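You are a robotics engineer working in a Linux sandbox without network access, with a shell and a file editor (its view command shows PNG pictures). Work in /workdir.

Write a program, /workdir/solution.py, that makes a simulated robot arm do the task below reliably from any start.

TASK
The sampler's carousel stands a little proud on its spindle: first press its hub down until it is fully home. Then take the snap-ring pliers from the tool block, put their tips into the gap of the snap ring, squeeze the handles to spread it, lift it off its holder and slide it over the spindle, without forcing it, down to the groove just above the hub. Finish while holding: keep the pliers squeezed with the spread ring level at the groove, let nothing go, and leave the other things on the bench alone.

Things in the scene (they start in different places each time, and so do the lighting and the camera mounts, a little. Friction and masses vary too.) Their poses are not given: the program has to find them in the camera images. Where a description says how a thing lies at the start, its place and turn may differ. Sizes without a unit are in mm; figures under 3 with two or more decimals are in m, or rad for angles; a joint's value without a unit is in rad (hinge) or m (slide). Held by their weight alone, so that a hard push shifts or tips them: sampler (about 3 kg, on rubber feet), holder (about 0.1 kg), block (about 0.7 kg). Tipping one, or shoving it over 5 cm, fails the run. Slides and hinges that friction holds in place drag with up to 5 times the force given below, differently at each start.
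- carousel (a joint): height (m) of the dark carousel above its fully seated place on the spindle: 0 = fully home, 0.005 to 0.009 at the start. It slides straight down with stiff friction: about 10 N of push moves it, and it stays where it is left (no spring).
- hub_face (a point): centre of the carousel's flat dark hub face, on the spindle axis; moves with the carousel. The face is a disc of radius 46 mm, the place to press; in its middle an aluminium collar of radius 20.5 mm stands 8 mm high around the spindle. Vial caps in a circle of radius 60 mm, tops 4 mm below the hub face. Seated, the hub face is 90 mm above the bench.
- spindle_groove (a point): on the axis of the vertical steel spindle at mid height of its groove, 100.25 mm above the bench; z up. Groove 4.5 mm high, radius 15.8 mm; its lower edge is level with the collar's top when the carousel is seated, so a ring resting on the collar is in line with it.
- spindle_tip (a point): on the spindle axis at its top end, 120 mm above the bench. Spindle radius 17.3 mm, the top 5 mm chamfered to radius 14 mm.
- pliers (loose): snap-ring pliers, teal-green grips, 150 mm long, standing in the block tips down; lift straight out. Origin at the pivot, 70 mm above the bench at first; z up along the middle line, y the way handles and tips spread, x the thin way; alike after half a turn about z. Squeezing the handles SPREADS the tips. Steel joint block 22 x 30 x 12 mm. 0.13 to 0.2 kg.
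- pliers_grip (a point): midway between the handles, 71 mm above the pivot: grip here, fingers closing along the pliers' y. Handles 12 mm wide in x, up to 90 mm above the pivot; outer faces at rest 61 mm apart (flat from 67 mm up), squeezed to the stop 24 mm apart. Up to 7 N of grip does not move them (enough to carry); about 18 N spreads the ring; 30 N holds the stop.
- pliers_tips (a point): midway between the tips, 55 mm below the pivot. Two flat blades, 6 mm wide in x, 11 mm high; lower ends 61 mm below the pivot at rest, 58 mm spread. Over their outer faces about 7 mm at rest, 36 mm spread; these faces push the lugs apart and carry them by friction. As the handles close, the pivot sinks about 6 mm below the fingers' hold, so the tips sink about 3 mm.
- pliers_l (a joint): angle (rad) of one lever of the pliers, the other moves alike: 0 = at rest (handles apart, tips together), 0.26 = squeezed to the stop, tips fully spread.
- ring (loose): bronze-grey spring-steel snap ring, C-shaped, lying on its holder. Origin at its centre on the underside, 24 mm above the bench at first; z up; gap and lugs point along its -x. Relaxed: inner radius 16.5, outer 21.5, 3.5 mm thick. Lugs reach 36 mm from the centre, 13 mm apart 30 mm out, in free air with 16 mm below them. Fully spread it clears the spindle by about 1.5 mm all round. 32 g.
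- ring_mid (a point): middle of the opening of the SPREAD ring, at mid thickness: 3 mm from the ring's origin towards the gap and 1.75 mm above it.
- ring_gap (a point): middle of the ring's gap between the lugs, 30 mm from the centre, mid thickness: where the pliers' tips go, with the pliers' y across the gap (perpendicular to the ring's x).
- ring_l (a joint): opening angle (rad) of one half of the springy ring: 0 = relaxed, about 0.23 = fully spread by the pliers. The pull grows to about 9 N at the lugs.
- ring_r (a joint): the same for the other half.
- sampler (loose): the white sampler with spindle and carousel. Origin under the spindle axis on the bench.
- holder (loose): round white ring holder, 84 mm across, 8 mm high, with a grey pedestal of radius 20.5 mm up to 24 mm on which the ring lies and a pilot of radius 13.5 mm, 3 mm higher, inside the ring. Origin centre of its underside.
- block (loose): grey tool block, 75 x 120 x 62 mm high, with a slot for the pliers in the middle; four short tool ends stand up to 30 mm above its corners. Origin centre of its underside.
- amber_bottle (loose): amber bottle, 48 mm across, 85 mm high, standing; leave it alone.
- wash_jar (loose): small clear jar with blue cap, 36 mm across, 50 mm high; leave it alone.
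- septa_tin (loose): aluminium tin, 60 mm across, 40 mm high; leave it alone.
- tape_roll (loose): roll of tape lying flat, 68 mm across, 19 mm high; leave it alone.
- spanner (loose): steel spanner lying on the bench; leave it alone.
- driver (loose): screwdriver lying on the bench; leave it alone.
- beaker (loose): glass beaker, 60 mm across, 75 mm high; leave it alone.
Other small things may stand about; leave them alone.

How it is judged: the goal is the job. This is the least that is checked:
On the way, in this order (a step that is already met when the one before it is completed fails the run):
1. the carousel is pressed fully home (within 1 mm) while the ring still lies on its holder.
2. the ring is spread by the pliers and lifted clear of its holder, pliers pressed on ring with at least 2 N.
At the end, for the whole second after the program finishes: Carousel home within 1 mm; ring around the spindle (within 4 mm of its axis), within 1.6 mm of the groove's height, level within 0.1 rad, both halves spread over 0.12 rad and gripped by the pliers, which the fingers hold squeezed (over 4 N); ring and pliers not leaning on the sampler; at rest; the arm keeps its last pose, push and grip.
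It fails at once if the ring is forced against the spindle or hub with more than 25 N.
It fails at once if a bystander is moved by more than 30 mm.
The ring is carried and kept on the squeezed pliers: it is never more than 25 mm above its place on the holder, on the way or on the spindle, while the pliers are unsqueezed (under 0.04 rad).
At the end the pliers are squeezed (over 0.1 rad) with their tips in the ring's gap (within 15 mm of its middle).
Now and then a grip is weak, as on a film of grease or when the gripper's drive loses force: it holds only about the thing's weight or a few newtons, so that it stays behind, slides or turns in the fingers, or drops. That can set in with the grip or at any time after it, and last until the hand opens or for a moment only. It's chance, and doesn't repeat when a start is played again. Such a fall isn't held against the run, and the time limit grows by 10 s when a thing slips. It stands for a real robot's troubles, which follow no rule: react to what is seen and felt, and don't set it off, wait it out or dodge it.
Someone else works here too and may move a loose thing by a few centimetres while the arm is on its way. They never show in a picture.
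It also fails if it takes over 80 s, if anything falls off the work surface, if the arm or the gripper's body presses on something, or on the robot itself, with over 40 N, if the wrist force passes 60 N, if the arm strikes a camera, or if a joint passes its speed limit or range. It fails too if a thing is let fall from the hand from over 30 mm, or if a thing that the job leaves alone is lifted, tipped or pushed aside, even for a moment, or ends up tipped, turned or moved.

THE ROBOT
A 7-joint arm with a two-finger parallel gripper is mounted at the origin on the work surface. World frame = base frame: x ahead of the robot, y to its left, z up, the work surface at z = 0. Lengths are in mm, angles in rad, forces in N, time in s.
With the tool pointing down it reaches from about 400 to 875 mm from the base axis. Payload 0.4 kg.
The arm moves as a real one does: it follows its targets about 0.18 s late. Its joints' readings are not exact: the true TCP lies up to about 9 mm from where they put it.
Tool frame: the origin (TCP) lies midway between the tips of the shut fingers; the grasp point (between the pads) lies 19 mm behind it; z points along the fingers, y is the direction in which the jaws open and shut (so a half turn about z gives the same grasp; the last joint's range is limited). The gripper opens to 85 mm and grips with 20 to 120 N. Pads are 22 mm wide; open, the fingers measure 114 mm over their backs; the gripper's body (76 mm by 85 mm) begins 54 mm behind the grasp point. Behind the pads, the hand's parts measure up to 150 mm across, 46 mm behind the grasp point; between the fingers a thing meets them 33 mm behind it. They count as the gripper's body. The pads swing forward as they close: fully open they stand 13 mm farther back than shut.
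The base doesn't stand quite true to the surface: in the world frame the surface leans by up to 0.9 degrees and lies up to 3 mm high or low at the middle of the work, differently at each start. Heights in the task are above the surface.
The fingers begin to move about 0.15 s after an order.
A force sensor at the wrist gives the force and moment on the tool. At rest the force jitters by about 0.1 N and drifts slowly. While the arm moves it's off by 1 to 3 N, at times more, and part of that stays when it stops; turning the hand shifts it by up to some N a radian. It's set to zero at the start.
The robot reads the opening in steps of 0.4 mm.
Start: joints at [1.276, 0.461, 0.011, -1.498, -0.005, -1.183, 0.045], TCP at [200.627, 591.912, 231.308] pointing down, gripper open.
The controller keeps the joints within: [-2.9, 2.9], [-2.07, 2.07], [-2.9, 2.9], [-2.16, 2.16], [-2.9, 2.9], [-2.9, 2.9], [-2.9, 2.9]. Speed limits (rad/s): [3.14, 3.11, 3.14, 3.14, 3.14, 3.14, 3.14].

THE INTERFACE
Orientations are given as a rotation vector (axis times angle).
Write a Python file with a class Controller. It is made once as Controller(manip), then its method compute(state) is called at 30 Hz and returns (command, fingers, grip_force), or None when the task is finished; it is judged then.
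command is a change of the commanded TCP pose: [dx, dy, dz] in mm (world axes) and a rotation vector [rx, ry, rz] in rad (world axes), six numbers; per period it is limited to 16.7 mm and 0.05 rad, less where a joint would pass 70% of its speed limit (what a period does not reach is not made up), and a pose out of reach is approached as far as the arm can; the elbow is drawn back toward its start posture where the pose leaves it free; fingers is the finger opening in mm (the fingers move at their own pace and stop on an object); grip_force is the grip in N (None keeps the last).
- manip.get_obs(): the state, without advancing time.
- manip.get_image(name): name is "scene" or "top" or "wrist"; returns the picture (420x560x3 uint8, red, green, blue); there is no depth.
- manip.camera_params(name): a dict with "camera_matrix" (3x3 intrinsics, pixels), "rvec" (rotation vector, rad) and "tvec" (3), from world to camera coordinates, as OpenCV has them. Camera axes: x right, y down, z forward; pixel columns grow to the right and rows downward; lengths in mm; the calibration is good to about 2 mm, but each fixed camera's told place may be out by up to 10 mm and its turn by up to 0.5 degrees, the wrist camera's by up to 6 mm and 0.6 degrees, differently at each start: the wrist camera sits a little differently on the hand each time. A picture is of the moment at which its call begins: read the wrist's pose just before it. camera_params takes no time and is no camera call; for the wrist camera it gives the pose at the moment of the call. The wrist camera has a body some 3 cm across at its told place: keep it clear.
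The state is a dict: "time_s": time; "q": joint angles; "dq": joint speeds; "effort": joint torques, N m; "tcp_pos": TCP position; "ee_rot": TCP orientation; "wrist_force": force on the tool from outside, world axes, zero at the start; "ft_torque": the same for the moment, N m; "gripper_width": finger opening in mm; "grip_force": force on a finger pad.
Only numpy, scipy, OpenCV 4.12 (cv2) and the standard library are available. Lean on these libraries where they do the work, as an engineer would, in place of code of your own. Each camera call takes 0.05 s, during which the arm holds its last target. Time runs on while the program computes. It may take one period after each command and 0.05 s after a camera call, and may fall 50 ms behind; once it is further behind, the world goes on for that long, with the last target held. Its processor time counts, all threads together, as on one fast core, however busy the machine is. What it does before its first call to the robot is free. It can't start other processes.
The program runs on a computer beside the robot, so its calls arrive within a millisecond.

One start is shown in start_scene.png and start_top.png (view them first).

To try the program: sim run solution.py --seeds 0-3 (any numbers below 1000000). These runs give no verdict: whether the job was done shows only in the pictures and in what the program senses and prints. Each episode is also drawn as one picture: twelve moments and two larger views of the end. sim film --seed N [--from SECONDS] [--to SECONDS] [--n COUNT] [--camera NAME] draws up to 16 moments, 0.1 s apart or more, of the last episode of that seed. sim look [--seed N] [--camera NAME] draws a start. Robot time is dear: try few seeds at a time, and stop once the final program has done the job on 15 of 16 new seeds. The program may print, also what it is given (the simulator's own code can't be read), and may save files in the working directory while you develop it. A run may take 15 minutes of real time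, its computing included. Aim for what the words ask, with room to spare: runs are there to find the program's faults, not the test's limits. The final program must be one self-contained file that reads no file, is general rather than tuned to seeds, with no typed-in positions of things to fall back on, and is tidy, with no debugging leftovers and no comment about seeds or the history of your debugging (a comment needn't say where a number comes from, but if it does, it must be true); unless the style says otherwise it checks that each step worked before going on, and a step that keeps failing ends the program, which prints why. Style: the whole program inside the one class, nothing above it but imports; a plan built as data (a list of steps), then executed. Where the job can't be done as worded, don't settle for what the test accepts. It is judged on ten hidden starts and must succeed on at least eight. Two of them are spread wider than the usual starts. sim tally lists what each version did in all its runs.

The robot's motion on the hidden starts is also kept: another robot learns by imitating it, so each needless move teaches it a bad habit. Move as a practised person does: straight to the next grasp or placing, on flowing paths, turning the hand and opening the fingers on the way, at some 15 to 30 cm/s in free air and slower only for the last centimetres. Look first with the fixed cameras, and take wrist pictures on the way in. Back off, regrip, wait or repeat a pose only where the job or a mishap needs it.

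```bash
cd /workdir; ls -la; sim --help; sim run --help; nproc
```

View /workdir/start_scene.png

View /workdir/start_top.png

```text
total 628
drwxr-xr-x  3 agent agent   4096 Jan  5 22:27 .
drwxr-xr-x 23 root  root    4096 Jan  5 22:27 ..
drwxr-xr-x  2 agent agent   4096 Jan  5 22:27 pics
-rw-r--r--  1 agent agent 289981 Jan  1  1970 start_scene.png
-rw-r--r--  1 agent agent 339509 Jan  1  1970 start_top.png
usage: sim [-h] {run,look,film,tally} ...

positional arguments:
  {run,look,film,tally}

options:
  -h, --help            show this help message and exit
usage: sim run [-h] [--seeds SEEDS] [--film] program

positional arguments:
  program

options:
  -h, --help     show this help message and exit
  --seeds SEEDS
  --film
4
```

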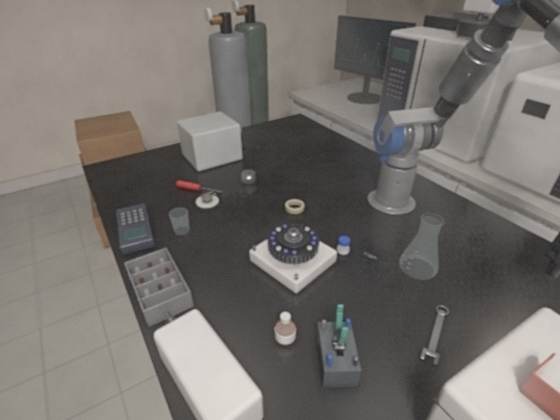

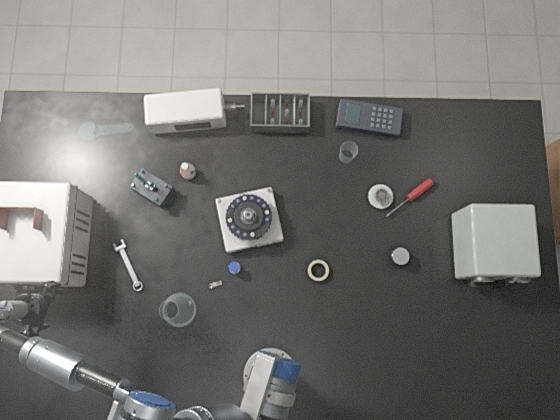

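```bash
cd /workdir; sim look --help; sim film --help; for s in 1 2 3 4 5 6; do sim look --seed $s --camera top; done; sim look --seed 1 --camera wrist; sim look --seed 1; ls pics; python3 -c "import cv2,scipy,numpy;print(cv2.__version__,scipy.__version__,numpy.__version__)"; python3 -c "import matplotlib"
```

```text
usage: sim look [-h] [--seed SEED] [--camera CAMERA]

options:
  -h, --help       show this help message and exit
  --seed SEED
  --camera CAMERA
usage: sim film [-h] [--seed SEED] [--from START] [--to STOP] [--n N]
                [--camera CAMERA]

options:
  -h, --help       show this help message and exit
  --seed SEED
  --from START
  --to STOP
  --n N
  --camera CAMERA
picture: /workdir/pics/look_1.png
picture: /workdir/pics/look_2.png
picture: /workdir/pics/look_3.png
picture: /workdir/pics/look_4.png
picture: /workdir/pics/look_5.png
picture: /workdir/pics/look_6.png
picture: /workdir/pics/look_7.png
picture: /workdir/pics/look_8.png
look_1.png
look_2.png
look_3.png
look_4.png
look_5.png
look_6.png
look_7.png
look_8.png
4.12.0 1.16.1 2.3.5
Traceback (most recent call last):
  File "<string>", line 1, in <module>
    import matplotlib
ModuleNotFoundError: No module named 'matplotlib'
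```

```bash
cd /workdir; mkdir -p dev d; cat > dev/mont.py <<'E'
import sys,cv2,numpy as np
out=sys.argv[1]; n=int(sys.argv[2]); ims=[cv2.imread(f) for f in sys.argv[3:]]
h,w=ims[0].shape[:2]
ims=[cv2.resize(i,(w,h)) for i in ims]
while len(ims)%n: ims.append(ims[0]*0)
cv2.imwrite(out,np.vstack([np.hstack(ims[i:i+n]) for i in range(0,len(ims),n)]))
E
python3 dev/mont.py d/m.png 3 pics/look_?.png
```

View /workdir/d/m.png

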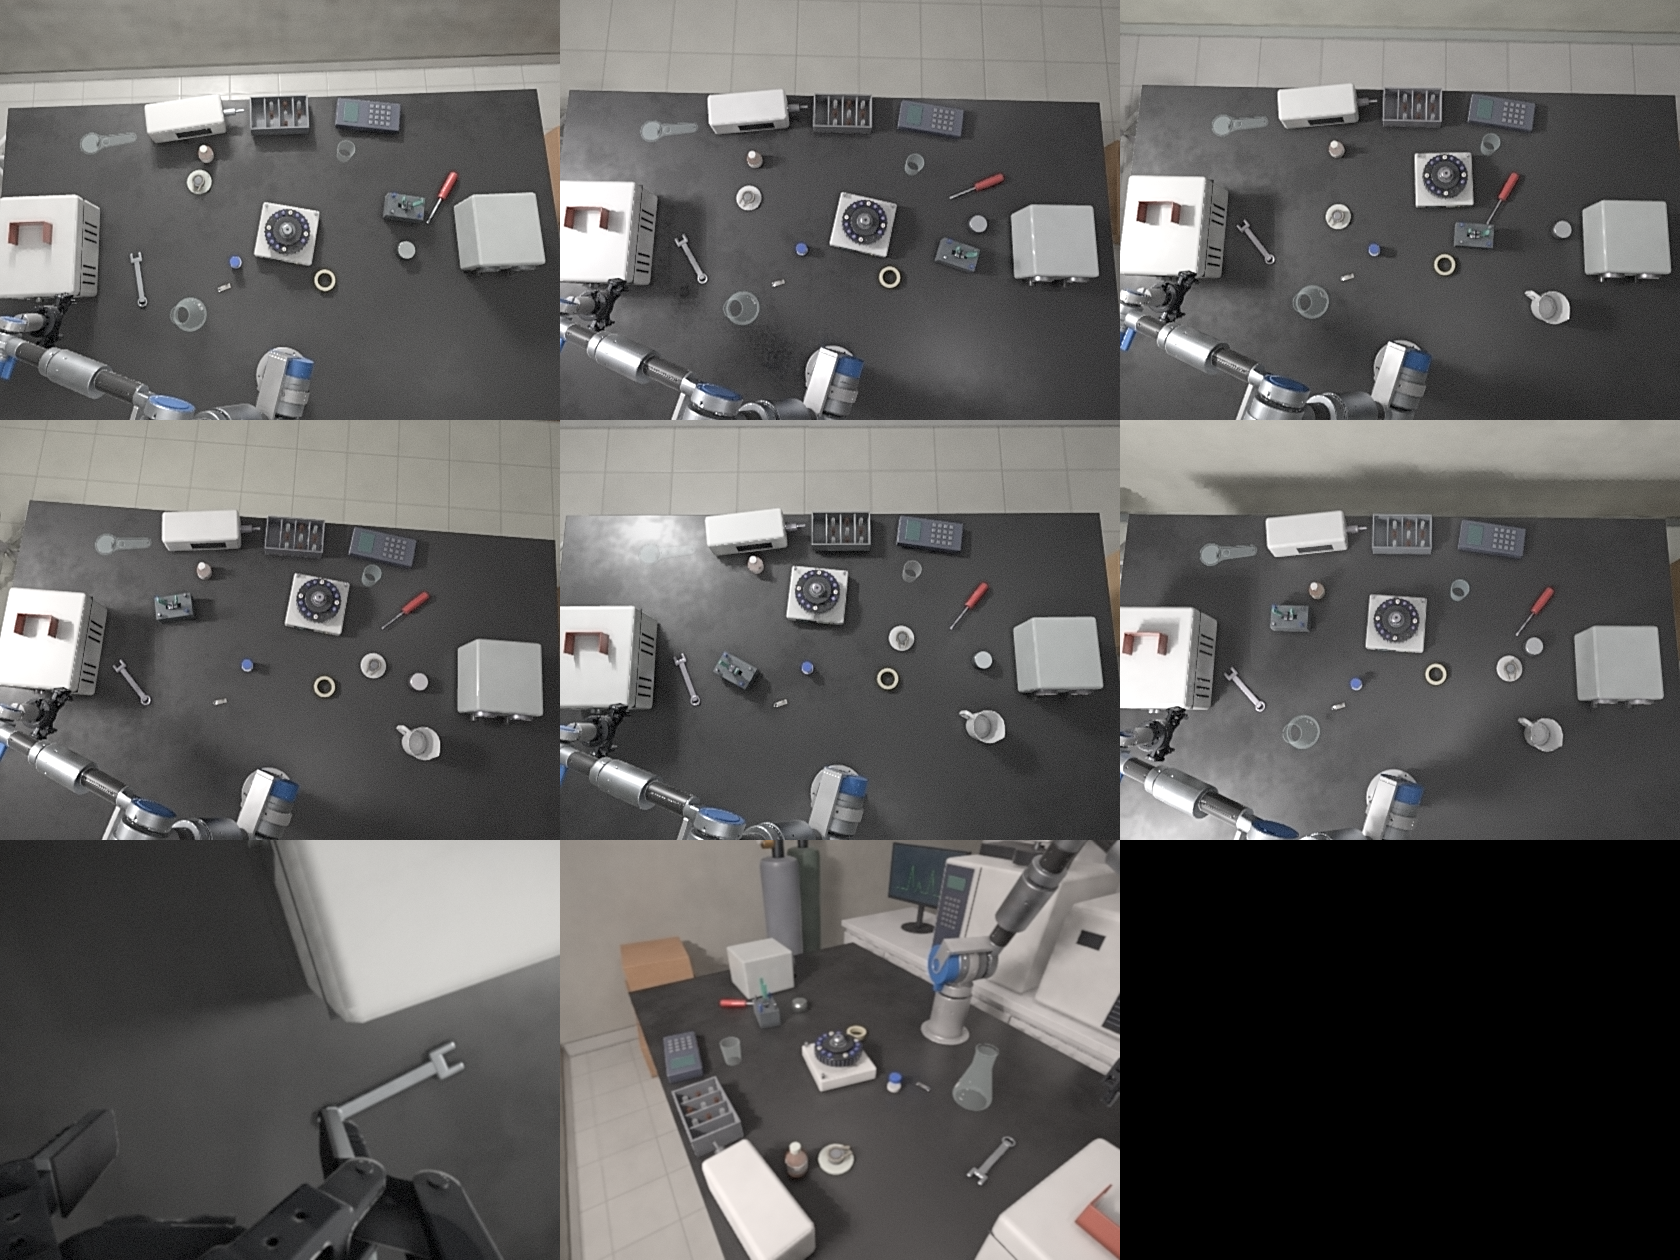

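```bash
cd /workdir; cat > dev/p0.py <<'E'
import numpy as np, cv2, pickle, os, time
from scipy.spatial.transform import Rotation as Rot
class Controller:
    def __init__(s,m):
        s.m=m
    def compute(s,st):
        np.set_printoptions(precision=3,suppress=True)
        m=s.m; D={'st':st}
        for n in ('top','scene','wrist'):
            p=m.camera_params(n); D[n]=(p,m.get_image(n))
            R=Rot.from_rotvec(np.ravel(p['rvec'])).as_matrix(); c=-R.T@np.ravel(p['tvec'])
            if n=='wrist':
                T=Rot.from_rotvec(st['ee_rot']).as_matrix()
                print('in tool',T.T@(c-st['tcp_pos']),(T.T@R.T).ravel(), 'T',T.ravel())
            print(n,c,np.array(p['camera_matrix']).ravel()[[0,2,4,5]])
        k=len([f for f in os.listdir('d') if f.startswith('s0_')])
        if k==0: print(st)
        pickle.dump(D,open('d/s0_%d.pkl'%time.time_ns(),'wb'))
        return None
E
time sim run dev/p0.py --seeds 0-3; ls d
```

```text
seed 0: ran (1.45 s)
  peaks (forces smoothed over 0.04 s; joint_speed as a share of its limit): {'wrist_N': 0.02, 'joint_speed': 0.0}
  printed:
    top [ 226.791  -25.077 1601.309] [484.422 279.375 484.422 210.14 ]
    scene [936.533 714.95  769.386] [354.251 271.113 354.251 214.351]
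    in tool [  70.283   23.033 -142.915] [ 0.001 -0.961 -0.277  1.     0.001 -0.001  0.001 -0.277  0.961] T [ 0.321  0.947 -0.001  0.947 -0.321 -0.001 -0.002 -0.    -1.   ]
    wrist [244.89  650.908 373.34 ] [340.07  281.747 340.07  207.126]
seed 1: ran (1.45 s)
  peaks (forces smoothed over 0.04 s; joint_speed as a share of its limit): {'wrist_N': 0.03, 'joint_speed': 0.0}
  printed:
    top [ 224.03     1.706 1620.072] [484.422 279.375 484.422 210.14 ]
    scene [949.73  701.69  712.428] [354.251 271.113 354.251 214.351]
    in tool [  70.283   23.035 -142.919] [ 0.001 -0.961 -0.277  1.     0.001 -0.001  0.001 -0.277  0.961] T [ 0.321  0.947 -0.001  0.947 -0.321 -0.001 -0.002 -0.    -1.   ]
    wrist [244.881 650.908 373.344] [340.07  281.747 340.07  207.126]
seed 2: ran (1.45 s)
  peaks (forces smoothed over 0.04 s; joint_speed as a share of its limit): {'wrist_N': 0.03, 'joint_speed': 0.0}
  printed:
    top [ 214.567   -1.502 1625.094] [484.422 279.375 484.422 210.14 ]
    scene [952.38  722.958 750.783] [354.251 271.113 354.251 214.351]
    in tool [  70.281   23.035 -142.919] [ 0.001 -0.961 -0.277  1.     0.001 -0.001  0.001 -0.277  0.961] T [ 0.321  0.947 -0.001  0.947 -0.321 -0.001 -0.001 -0.    -1.   ]
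    wrist [244.893 650.907 373.344] [340.07  281.747 340.07  207.126]
seed 3: ran (1.45 s)
  peaks (forces smoothed over 0.04 s; joint_speed as a share of its limit): {'wrist_N': 0.07, 'joint_speed': 0.0}
  printed:
    top [ 207.252   -8.142 1619.77 ] [484.422 279.375 484.422 210.14 ]
    scene [943.748 712.964 751.509] [354.251 271.113 354.251 214.351]
    in tool [  70.282   23.033 -142.918] [ 0.001 -0.961 -0.277  1.     0.001 -0.001  0.001 -0.277  0.961] T [ 0.321  0.947 -0.001  0.947 -0.321 -0.001 -0.001 -0.    -1.   ]
    wrist [244.911 650.911 373.362] [340.07  281.747 340.07  207.126]
    {'time_s': 0.0, 'q': array([ 1.276,  0.461,  0.012, -1.499, -0.005, -1.183,  0.045]), 'dq': array([ 0.   ,  0.001, -0.   , -0.   ,  0.   , -0.001, -0.   ]), 'effort': array([  0.387, -33.766,  -0.909,  13.397,  -0.399,   0.016,   0.024]), 'tcp_pos': array([200.458, 591.548, 230.548]), 'ee_rot': array([ 2.553,  1.83 , -0.002]), 'wrist_force': array([0., 0., 0.]), 'ft_torque': array([-0.003, -0.004, -0.007]), 'grip_force': 0.0, 'gripper_width': 85.38600000000001}
4 run
m.png
s0_1799188144046353010.pkl
s0_1799188144088529710.pkl
s0_1799188144291993996.pkl
s0_1799188145041489502.pkl

real	0m4.343s
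user	0m0.020s
sys	0m0.008s
```

```bash
cd /workdir; rm pics/look*; for s in $(seq 10 39); do sim look --seed $s --camera top >/dev/null; done; ls pics | head -40; python3 - <<'E'
import cv2,glob,numpy as np,re
fs=sorted(glob.glob('pics/look_*'),key=lambda f:int(re.findall(r'\d+',f)[0]))
ims=[cv2.imread(f)[110:310,110:460] for f in fs]
cv2.imwrite('d/m.png',np.vstack([np.hstack(ims[i:i+5]) for i in range(0,30,5)]))
im=cv2.imread('start_top.png')[140:280,110:420]
cv2.imwrite('d/z.png',cv2.resize(im,None,fx=5,fy=5,interpolation=cv2.INTER_CUBIC))
E
```

View /workdir/d/m.png

View /workdir/d/z.png

```text
look_10.png
look_11.png
look_12.png
look_13.png
look_14.png
look_15.png
look_16.png
look_17.png
look_18.png
look_19.png
look_20.png
look_21.png
look_22.png
look_23.png
look_24.png
look_25.png
look_26.png
look_27.png
look_28.png
look_29.png
look_30.png
look_31.png
look_32.png
look_33.png
look_34.png
look_35.png
look_36.png
look_37.png
look_38.png
look_9.png
```

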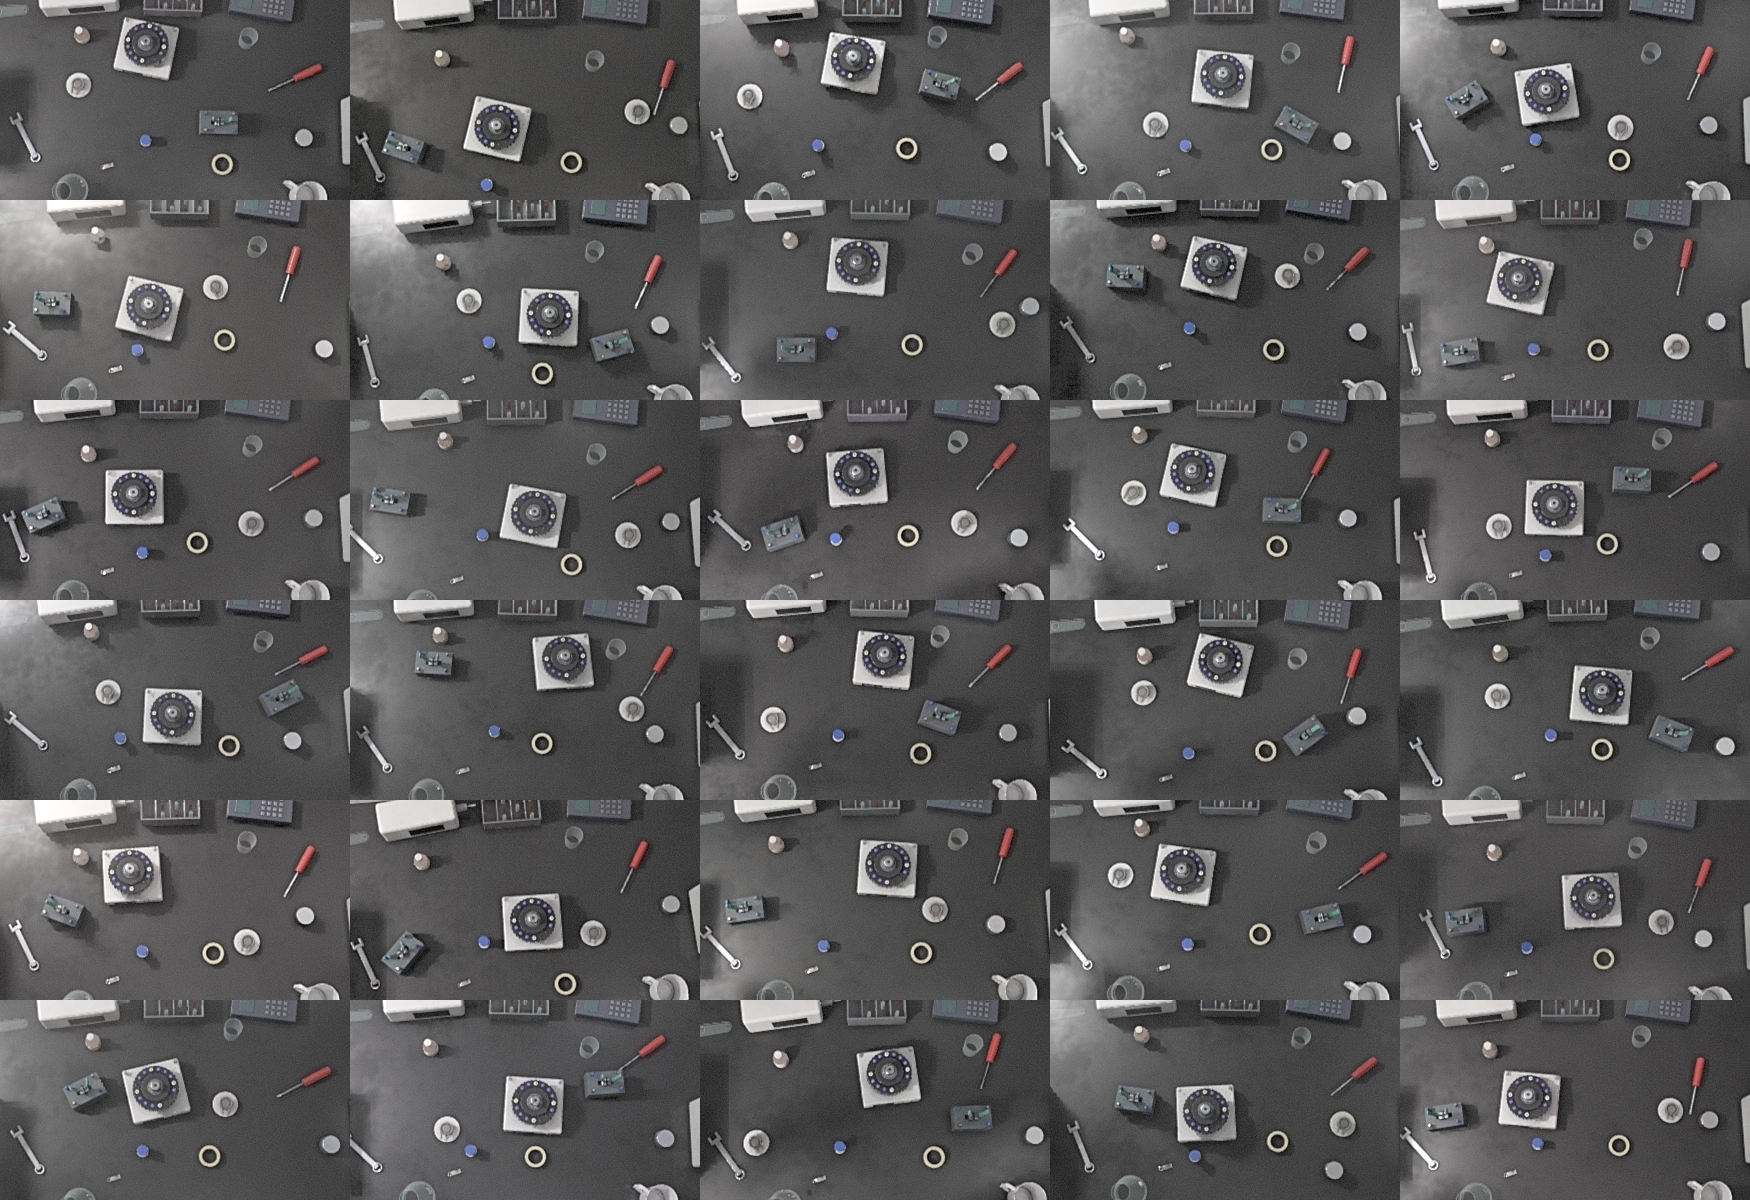

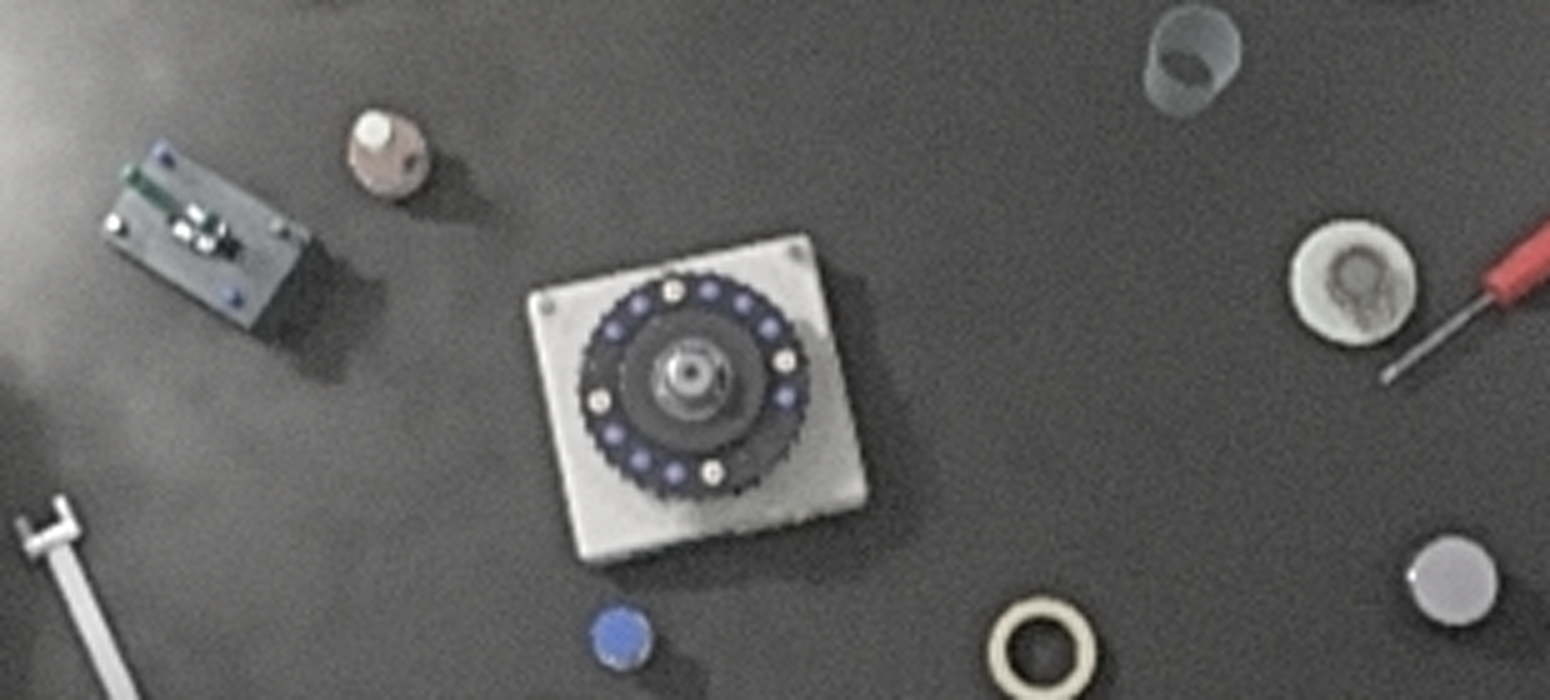

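```bash
cd /workdir; mkdir -p d/looks; mv pics/look_* d/looks/; cat > dev/base.py <<'E'
import numpy as np, cv2, pickle, os, time
from scipy.spatial.transform import Rotation as Rot
np.set_printoptions(precision=2,suppress=True,linewidth=200)
class Controller:
    def __init__(s,m):
        s.m=m; st=m.get_obs(); s.p=np.array(st['tcp_pos']); s.R=Rot.from_rotvec(st['ee_rot']); s.w=85; s.f=20; s.g=s.run(); s.shots=[]; s.log=[]
    def compute(s,st):
        s.st=st; p,R=s.p.copy(),s.R
        s.log.append((st,s.p.copy(),s.w))
        try: next(s.g)
        except StopIteration:
            pickle.dump((s.shots,s.log),open('d/%s.pkl'%s.NAME,'wb')); return None
        return np.r_[s.p-p,(s.R*R.inv()).as_rotvec()],s.w,s.f
    def shot(s,tag,n='wrist'):
        st=s.m.get_obs();p=s.m.camera_params(n); im=s.m.get_image(n); s.shots.append((tag,n,st,p,im))
        cv2.imwrite('d/%s_%02d.png'%(s.NAME,len(s.shots)-1),im[...,::-1])
    def px(s,u,v,z,n='top'):
        p=s.m.camera_params(n);R=Rot.from_rotvec(np.ravel(p['rvec'])).as_matrix(); c=-R.T@np.ravel(p['tvec'])
        d=R.T@np.linalg.solve(p['camera_matrix'],[u,v,1]); return c+d*(z-c[2])/d[2]
    def go(s,p,yaw,v=250,wait=10):
        R=Rot.from_euler('z',yaw)*Rot.from_euler('x',np.pi); p0,R0=s.p.copy(),s.R; rv=(R*R0.inv()).as_rotvec(); p=np.array(p,float)
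        n=int(30*max(np.linalg.norm(p-p0)/v,np.linalg.norm(rv)/.7,.3))
        for i in range(1,n+1):
            t=i/n; t=t*t*(3-2*t); s.p=p0+(p-p0)*t; s.R=Rot.from_rotvec(rv*t)*R0; yield
        for i in range(wait): yield
    def wait(s,n):
        for i in range(n): yield
E
cat dev/base.py - > dev/p1.py <<'E'
    NAME='p1'
    def run(s):
        s.shot('t','top'); s.shot('s','scene'); s.shot('w')
        S=s.px(247.5,214,120); B=s.px(150,186,70); H=s.px(380.5,196,8); print(S,B,H)
        yield from s.go([300,450,330],.8,wait=0)
        s.w=0
        for z in (300,200,140):
            yield from s.go([S[0]-37,S[1],z],0); s.shot('S'); print(s.p,s.st['tcp_pos'],s.st['wrist_force'],s.st['q'])
        s.w=85
        yield from s.go([S[0]-37,S[1],260],0,wait=0)
        for z in (300,230,180):
            yield from s.go([B[0],B[1],z],-.6); s.shot('B'); print(s.p,s.st['tcp_pos'],s.st['wrist_force'])
        yield from s.go([B[0],B[1],260],-.6,wait=0)
        for z in (260,190,140):
            yield from s.go([H[0]-27,H[1]-13,z],.45); s.shot('H'); print(s.p,s.st['tcp_pos'],s.st['wrist_force'])
        s.shot('t','top'); s.shot('s','scene')
E
sim look --seed 0 --camera top; python3 -c "
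import cv2,glob;print(abs(cv2.imread('start_top.png').astype(int)-cv2.imread(glob.glob('pics/look*')[0])).mean())"
```

```text
picture: /workdir/pics/look_39.png
25.117383786848073
```

View /workdir/pics/look_39.png

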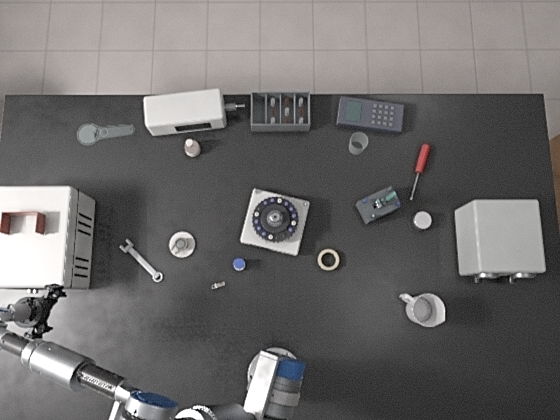

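```bash
cd /workdir; sed -i 's/s.px(247.5,214,120); B=s.px(150,186,70); H=s.px(380.5,196,8)/s.px(274.5,216,120); B=s.px(379,204,70); H=s.px(182,244,8)/; s/,-\.6/,.5/g; s/H\[1\]-13,z\],.45/H[1]+15,z],-.6/' dev/p1.py; time sim run dev/p1.py --seeds 0; python3 dev/mont.py d/m.png 3 d/p1_0[3-9].png d/p1_1[01].png
```

View /workdir/d/m.png

```text
seed 0: ran (14.4 s)
  peaks (forces smoothed over 0.04 s; joint_speed as a share of its limit): {'wrist_N': 2.15, 'joint_speed': 0.46}
  printed:
    [494.93  -0.97 120.  ] [ 539.37 -337.23   70.  ] [424.55 307.88   8.  ]
    [457.93  -0.97 300.  ] [456.86  -0.1  301.19] [ 1.18 -0.99 -0.52] [ 0.46  0.16 -0.44 -1.76  0.08 -1.23 -0.  ]
    [457.93  -0.97 200.  ] [459.36  -0.78 202.71] [ 0.62 -0.85 -0.47] [ 0.38  0.25 -0.37 -1.9   0.1  -1.01 -0.04]
    [457.93  -0.97 140.  ] [458.54  -0.76 142.36] [ 0.82 -1.27  0.07] [ 0.33  0.33 -0.33 -1.97  0.14 -0.86 -0.06]
    [ 539.37 -337.23  300.  ] [ 539.38 -335.37  300.76] [ 0.5  -0.27  0.09]
    [ 539.37 -337.23  230.  ] [ 540.45 -337.11  232.85] [ 0.95 -0.42  0.02]
    [ 539.37 -337.23  180.  ] [ 539.67 -336.99  181.49] [ 0.63 -0.3   0.19]
    [397.55 322.88 260.  ] [397.73 322.43 261.31] [ 0.8  -1.72 -0.22]
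    [397.55 322.88 190.  ] [398.82 323.92 192.87] [ 0.57 -1.71 -0.08]
    [397.55 322.88 140.  ] [397.85 323.31 141.58] [ 0.74 -1.94  0.16]
seed 0 drawn, picture: /workdir/pics/film_5_0.png
1 run

real	0m18.055s
user	0m0.024s
sys	0m0.004s
```

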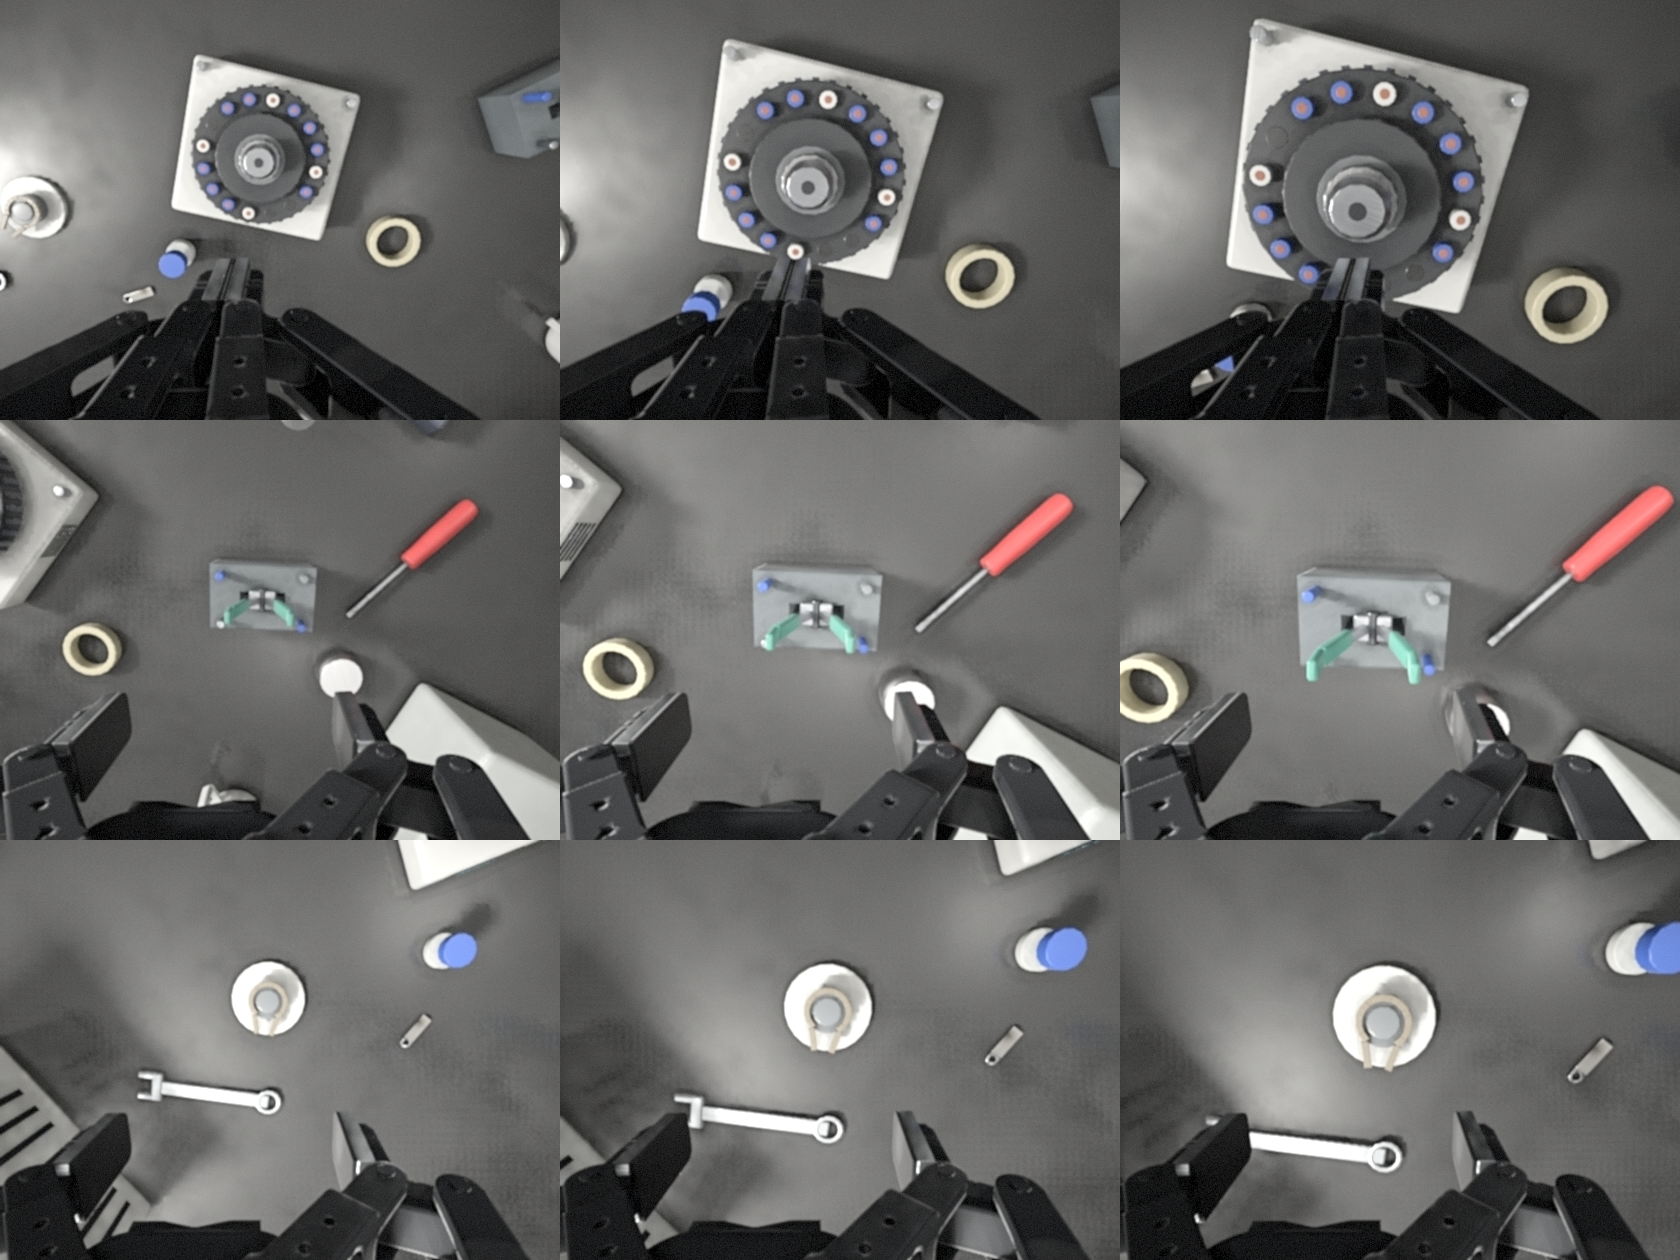

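```bash
cd /workdir; cat > dev/zoom.py <<'E'
import sys,cv2,numpy as np
# out half scale ncol file:u:v ...
h=int(sys.argv[2]);k=int(sys.argv[3]);n=int(sys.argv[4]);ims=[]
for a in sys.argv[5:]:
    f,u,v=a.split(':');u=int(u);v=int(v)
    ims.append(cv2.resize(cv2.imread(f)[v-h:v+h,u-h:u+h],None,fx=k,fy=k,interpolation=cv2.INTER_CUBIC))
while len(ims)%n: ims.append(ims[0]*0)
cv2.imwrite(sys.argv[1],np.vstack([np.hstack(ims[i:i+n]) for i in range(0,len(ims),n)]))
E
python3 dev/zoom.py d/z.png 70 6 2 d/p1_05.png:238:200 d/p1_05.png:232:280 d/p1_08.png:248:210 d/p1_11.png:265:180
```

View /workdir/d/z.png

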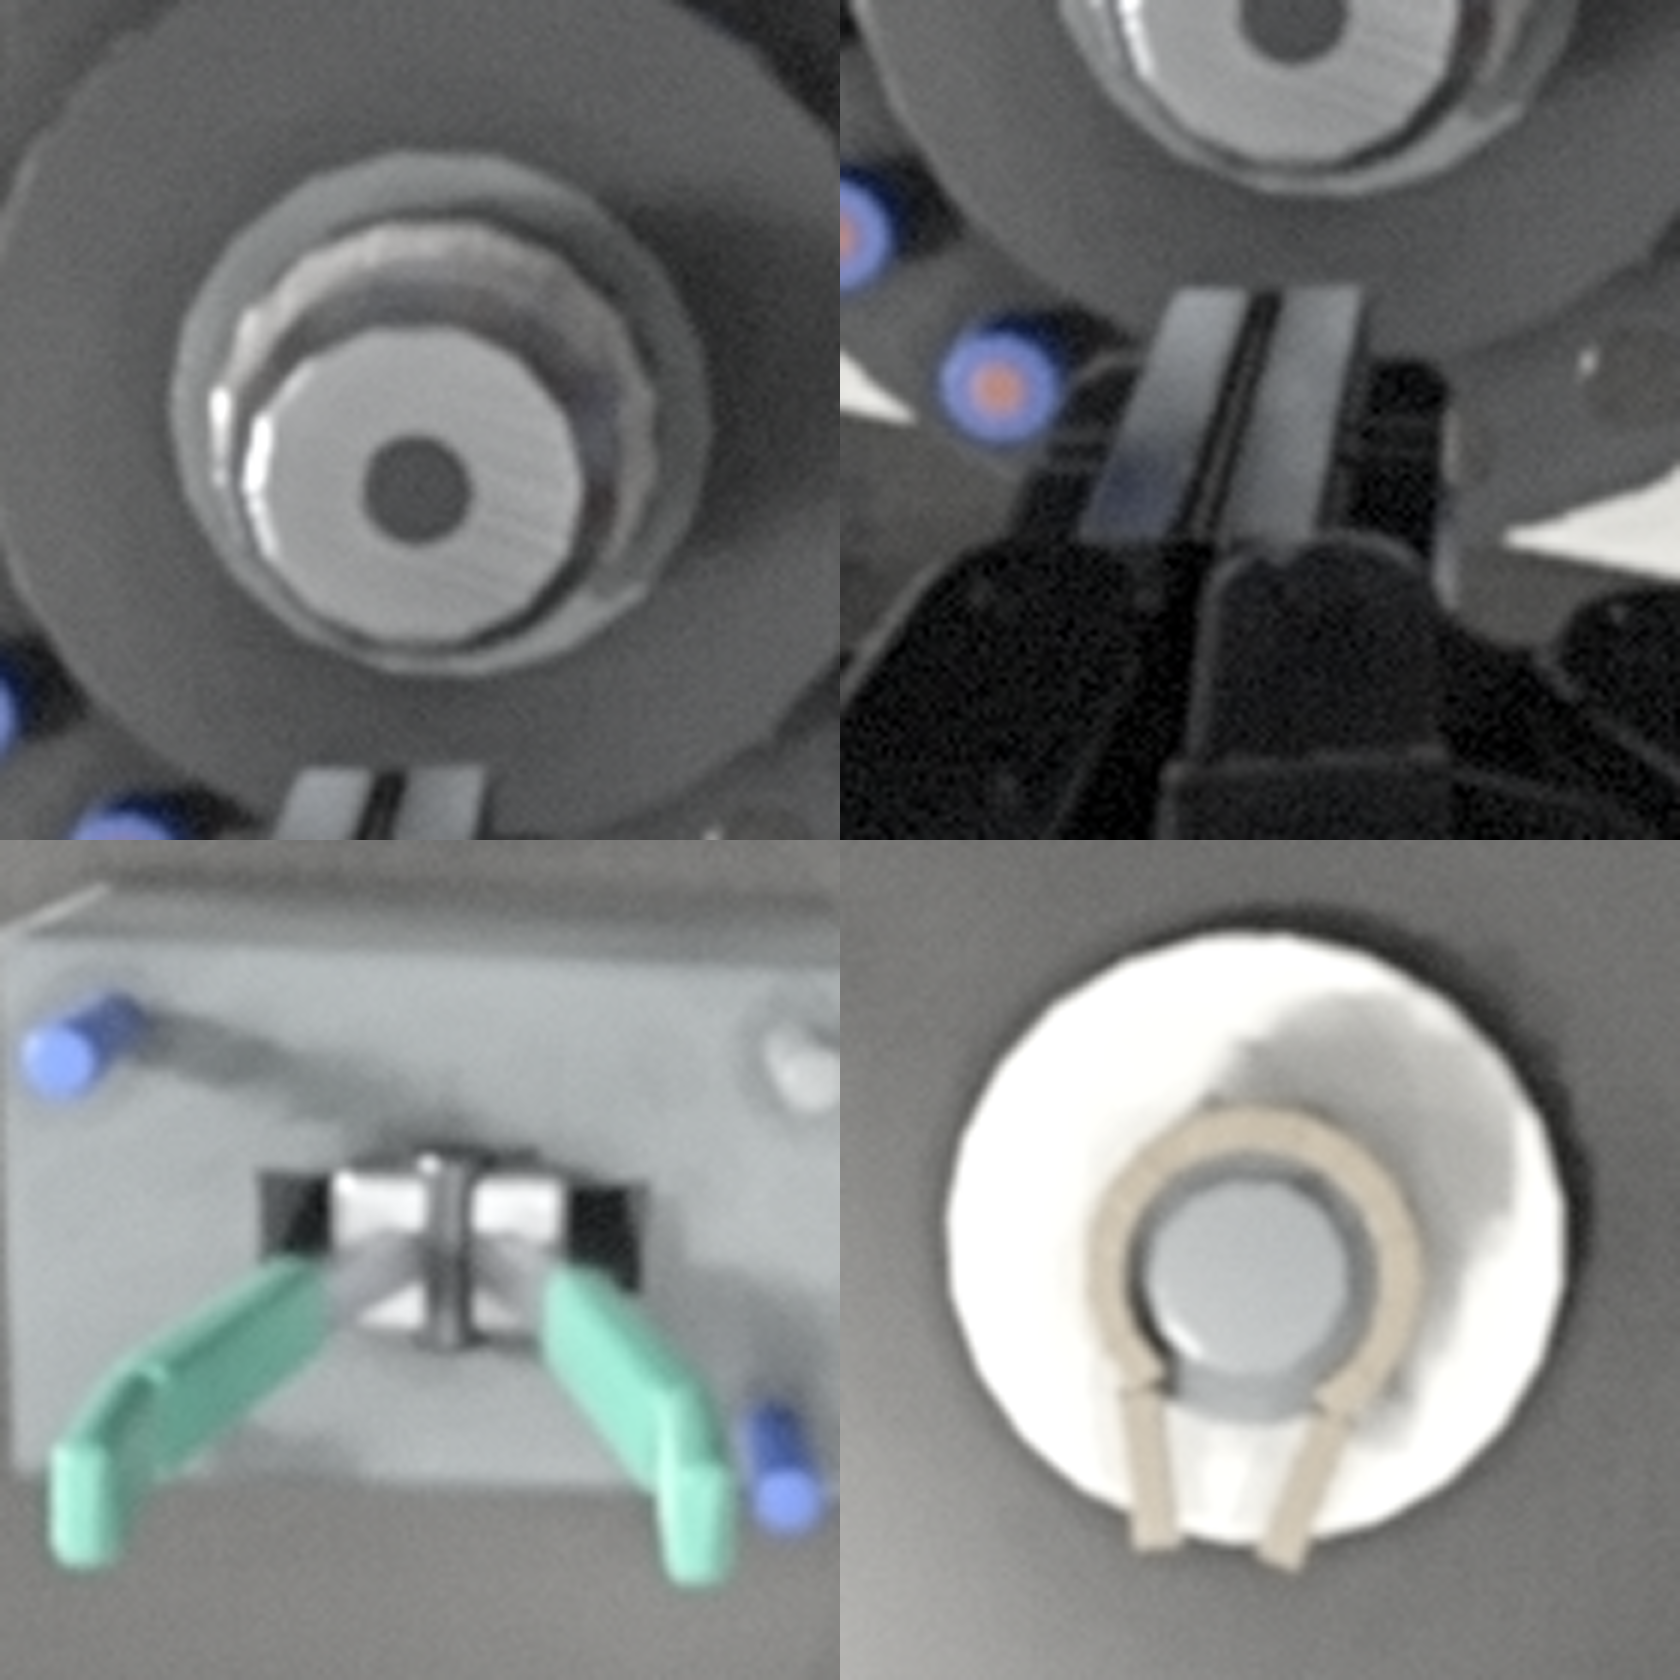

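```bash
cd /workdir; cat > dev/u.py <<'E'
import numpy as np, cv2, pickle
from scipy.spatial.transform import Rotation as Rot
np.set_printoptions(precision=2,suppress=True,linewidth=200)
def cam(p):
    R=Rot.from_rotvec(np.ravel(p['rvec'])).as_matrix(); return np.array(p['camera_matrix']),R,-R.T@np.ravel(p['tvec'])
def px(p,u,v,z):
    K,R,c=cam(p); d=R.T@np.linalg.solve(K,[u,v,1]); return c+d*(z-c[2])/d[2]
def proj(p,X):
    K,R,c=cam(p); x=(np.array(X)-c)@R.T@K.T; return x[...,:2]/x[...,2:]
def rect(p,im,c,half,res,yaw=0):
    a=np.arange(-half,half+1e-6,res); X,Y=np.meshgrid(-a,-a,indexing='ij')
    P=np.stack([c[0]+X*np.cos(yaw)-Y*np.sin(yaw),c[1]+X*np.sin(yaw)+Y*np.cos(yaw),0*X+c[2]],-1); return cv2.remap(im,proj(p,P).astype('f4'),None,cv2.INTER_CUBIC)
E
cd /workdir; PYTHONPATH=dev python3 - <<'E'
from u import *
sh,log=pickle.load(open('d/p1.pkl','rb'))
f=lambda a,o:(a+.5)/6-.5+o-70
p=sh[5][3]; print(px(p,f(417,238),f(490,200),120), px(p,f(272,238),f(490,200),120),px(p,f(583,238),f(490,200),120))
st=sh[5][2];T=Rot.from_rotvec(st['ee_rot']).as_matrix(); print('tip',proj(p,st['tcp_pos']+T@[11,0,0]),f(1268-840,232),f(288,280))
p=sh[8][3]
for z in (155,160,165):
  a=px(p,f(82,248),f(1503-840,210),z);b=px(p,f(695,248),f(1524-840,210),z);print(a,b,(a+b)/2,np.linalg.norm(a-b),np.arctan2(*(a-b)[1::-1])-np.pi/2)
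print(px(p,f(448,248),f(1255-840,210),81))
p=sh[11][3]
c=px(p,f(1252-840,265),f(1272-840,180),27.5);a=px(p,f(1157-840,265),f(1550-840,180),27.5);b=px(p,f(1279-840,265),f(1565-840,180),27.5)
print(c,a,b,np.arctan2(*(c-(a+b)/2)[1::-1]),np.linalg.norm(c-(a+b)/2))
print(px(p,f(947-840,265),f(1235-840,180),8)-px(p,f(1565-840,265),f(1235-840,180),8))
for st,c,w in log[60:150:2]: print('%.2f'%st['time_s'],c,st['tcp_pos'],st['wrist_force'],st['gripper_width'])
E
```

```text
Traceback (most recent call last):
  File "<stdin>", line 1, in <module>
  File "/workdir/dev/u.py", line 1, in <module>
    import numpy as np, cv2, pickle
ModuleNotFoundError: No module named 'cv2'
```

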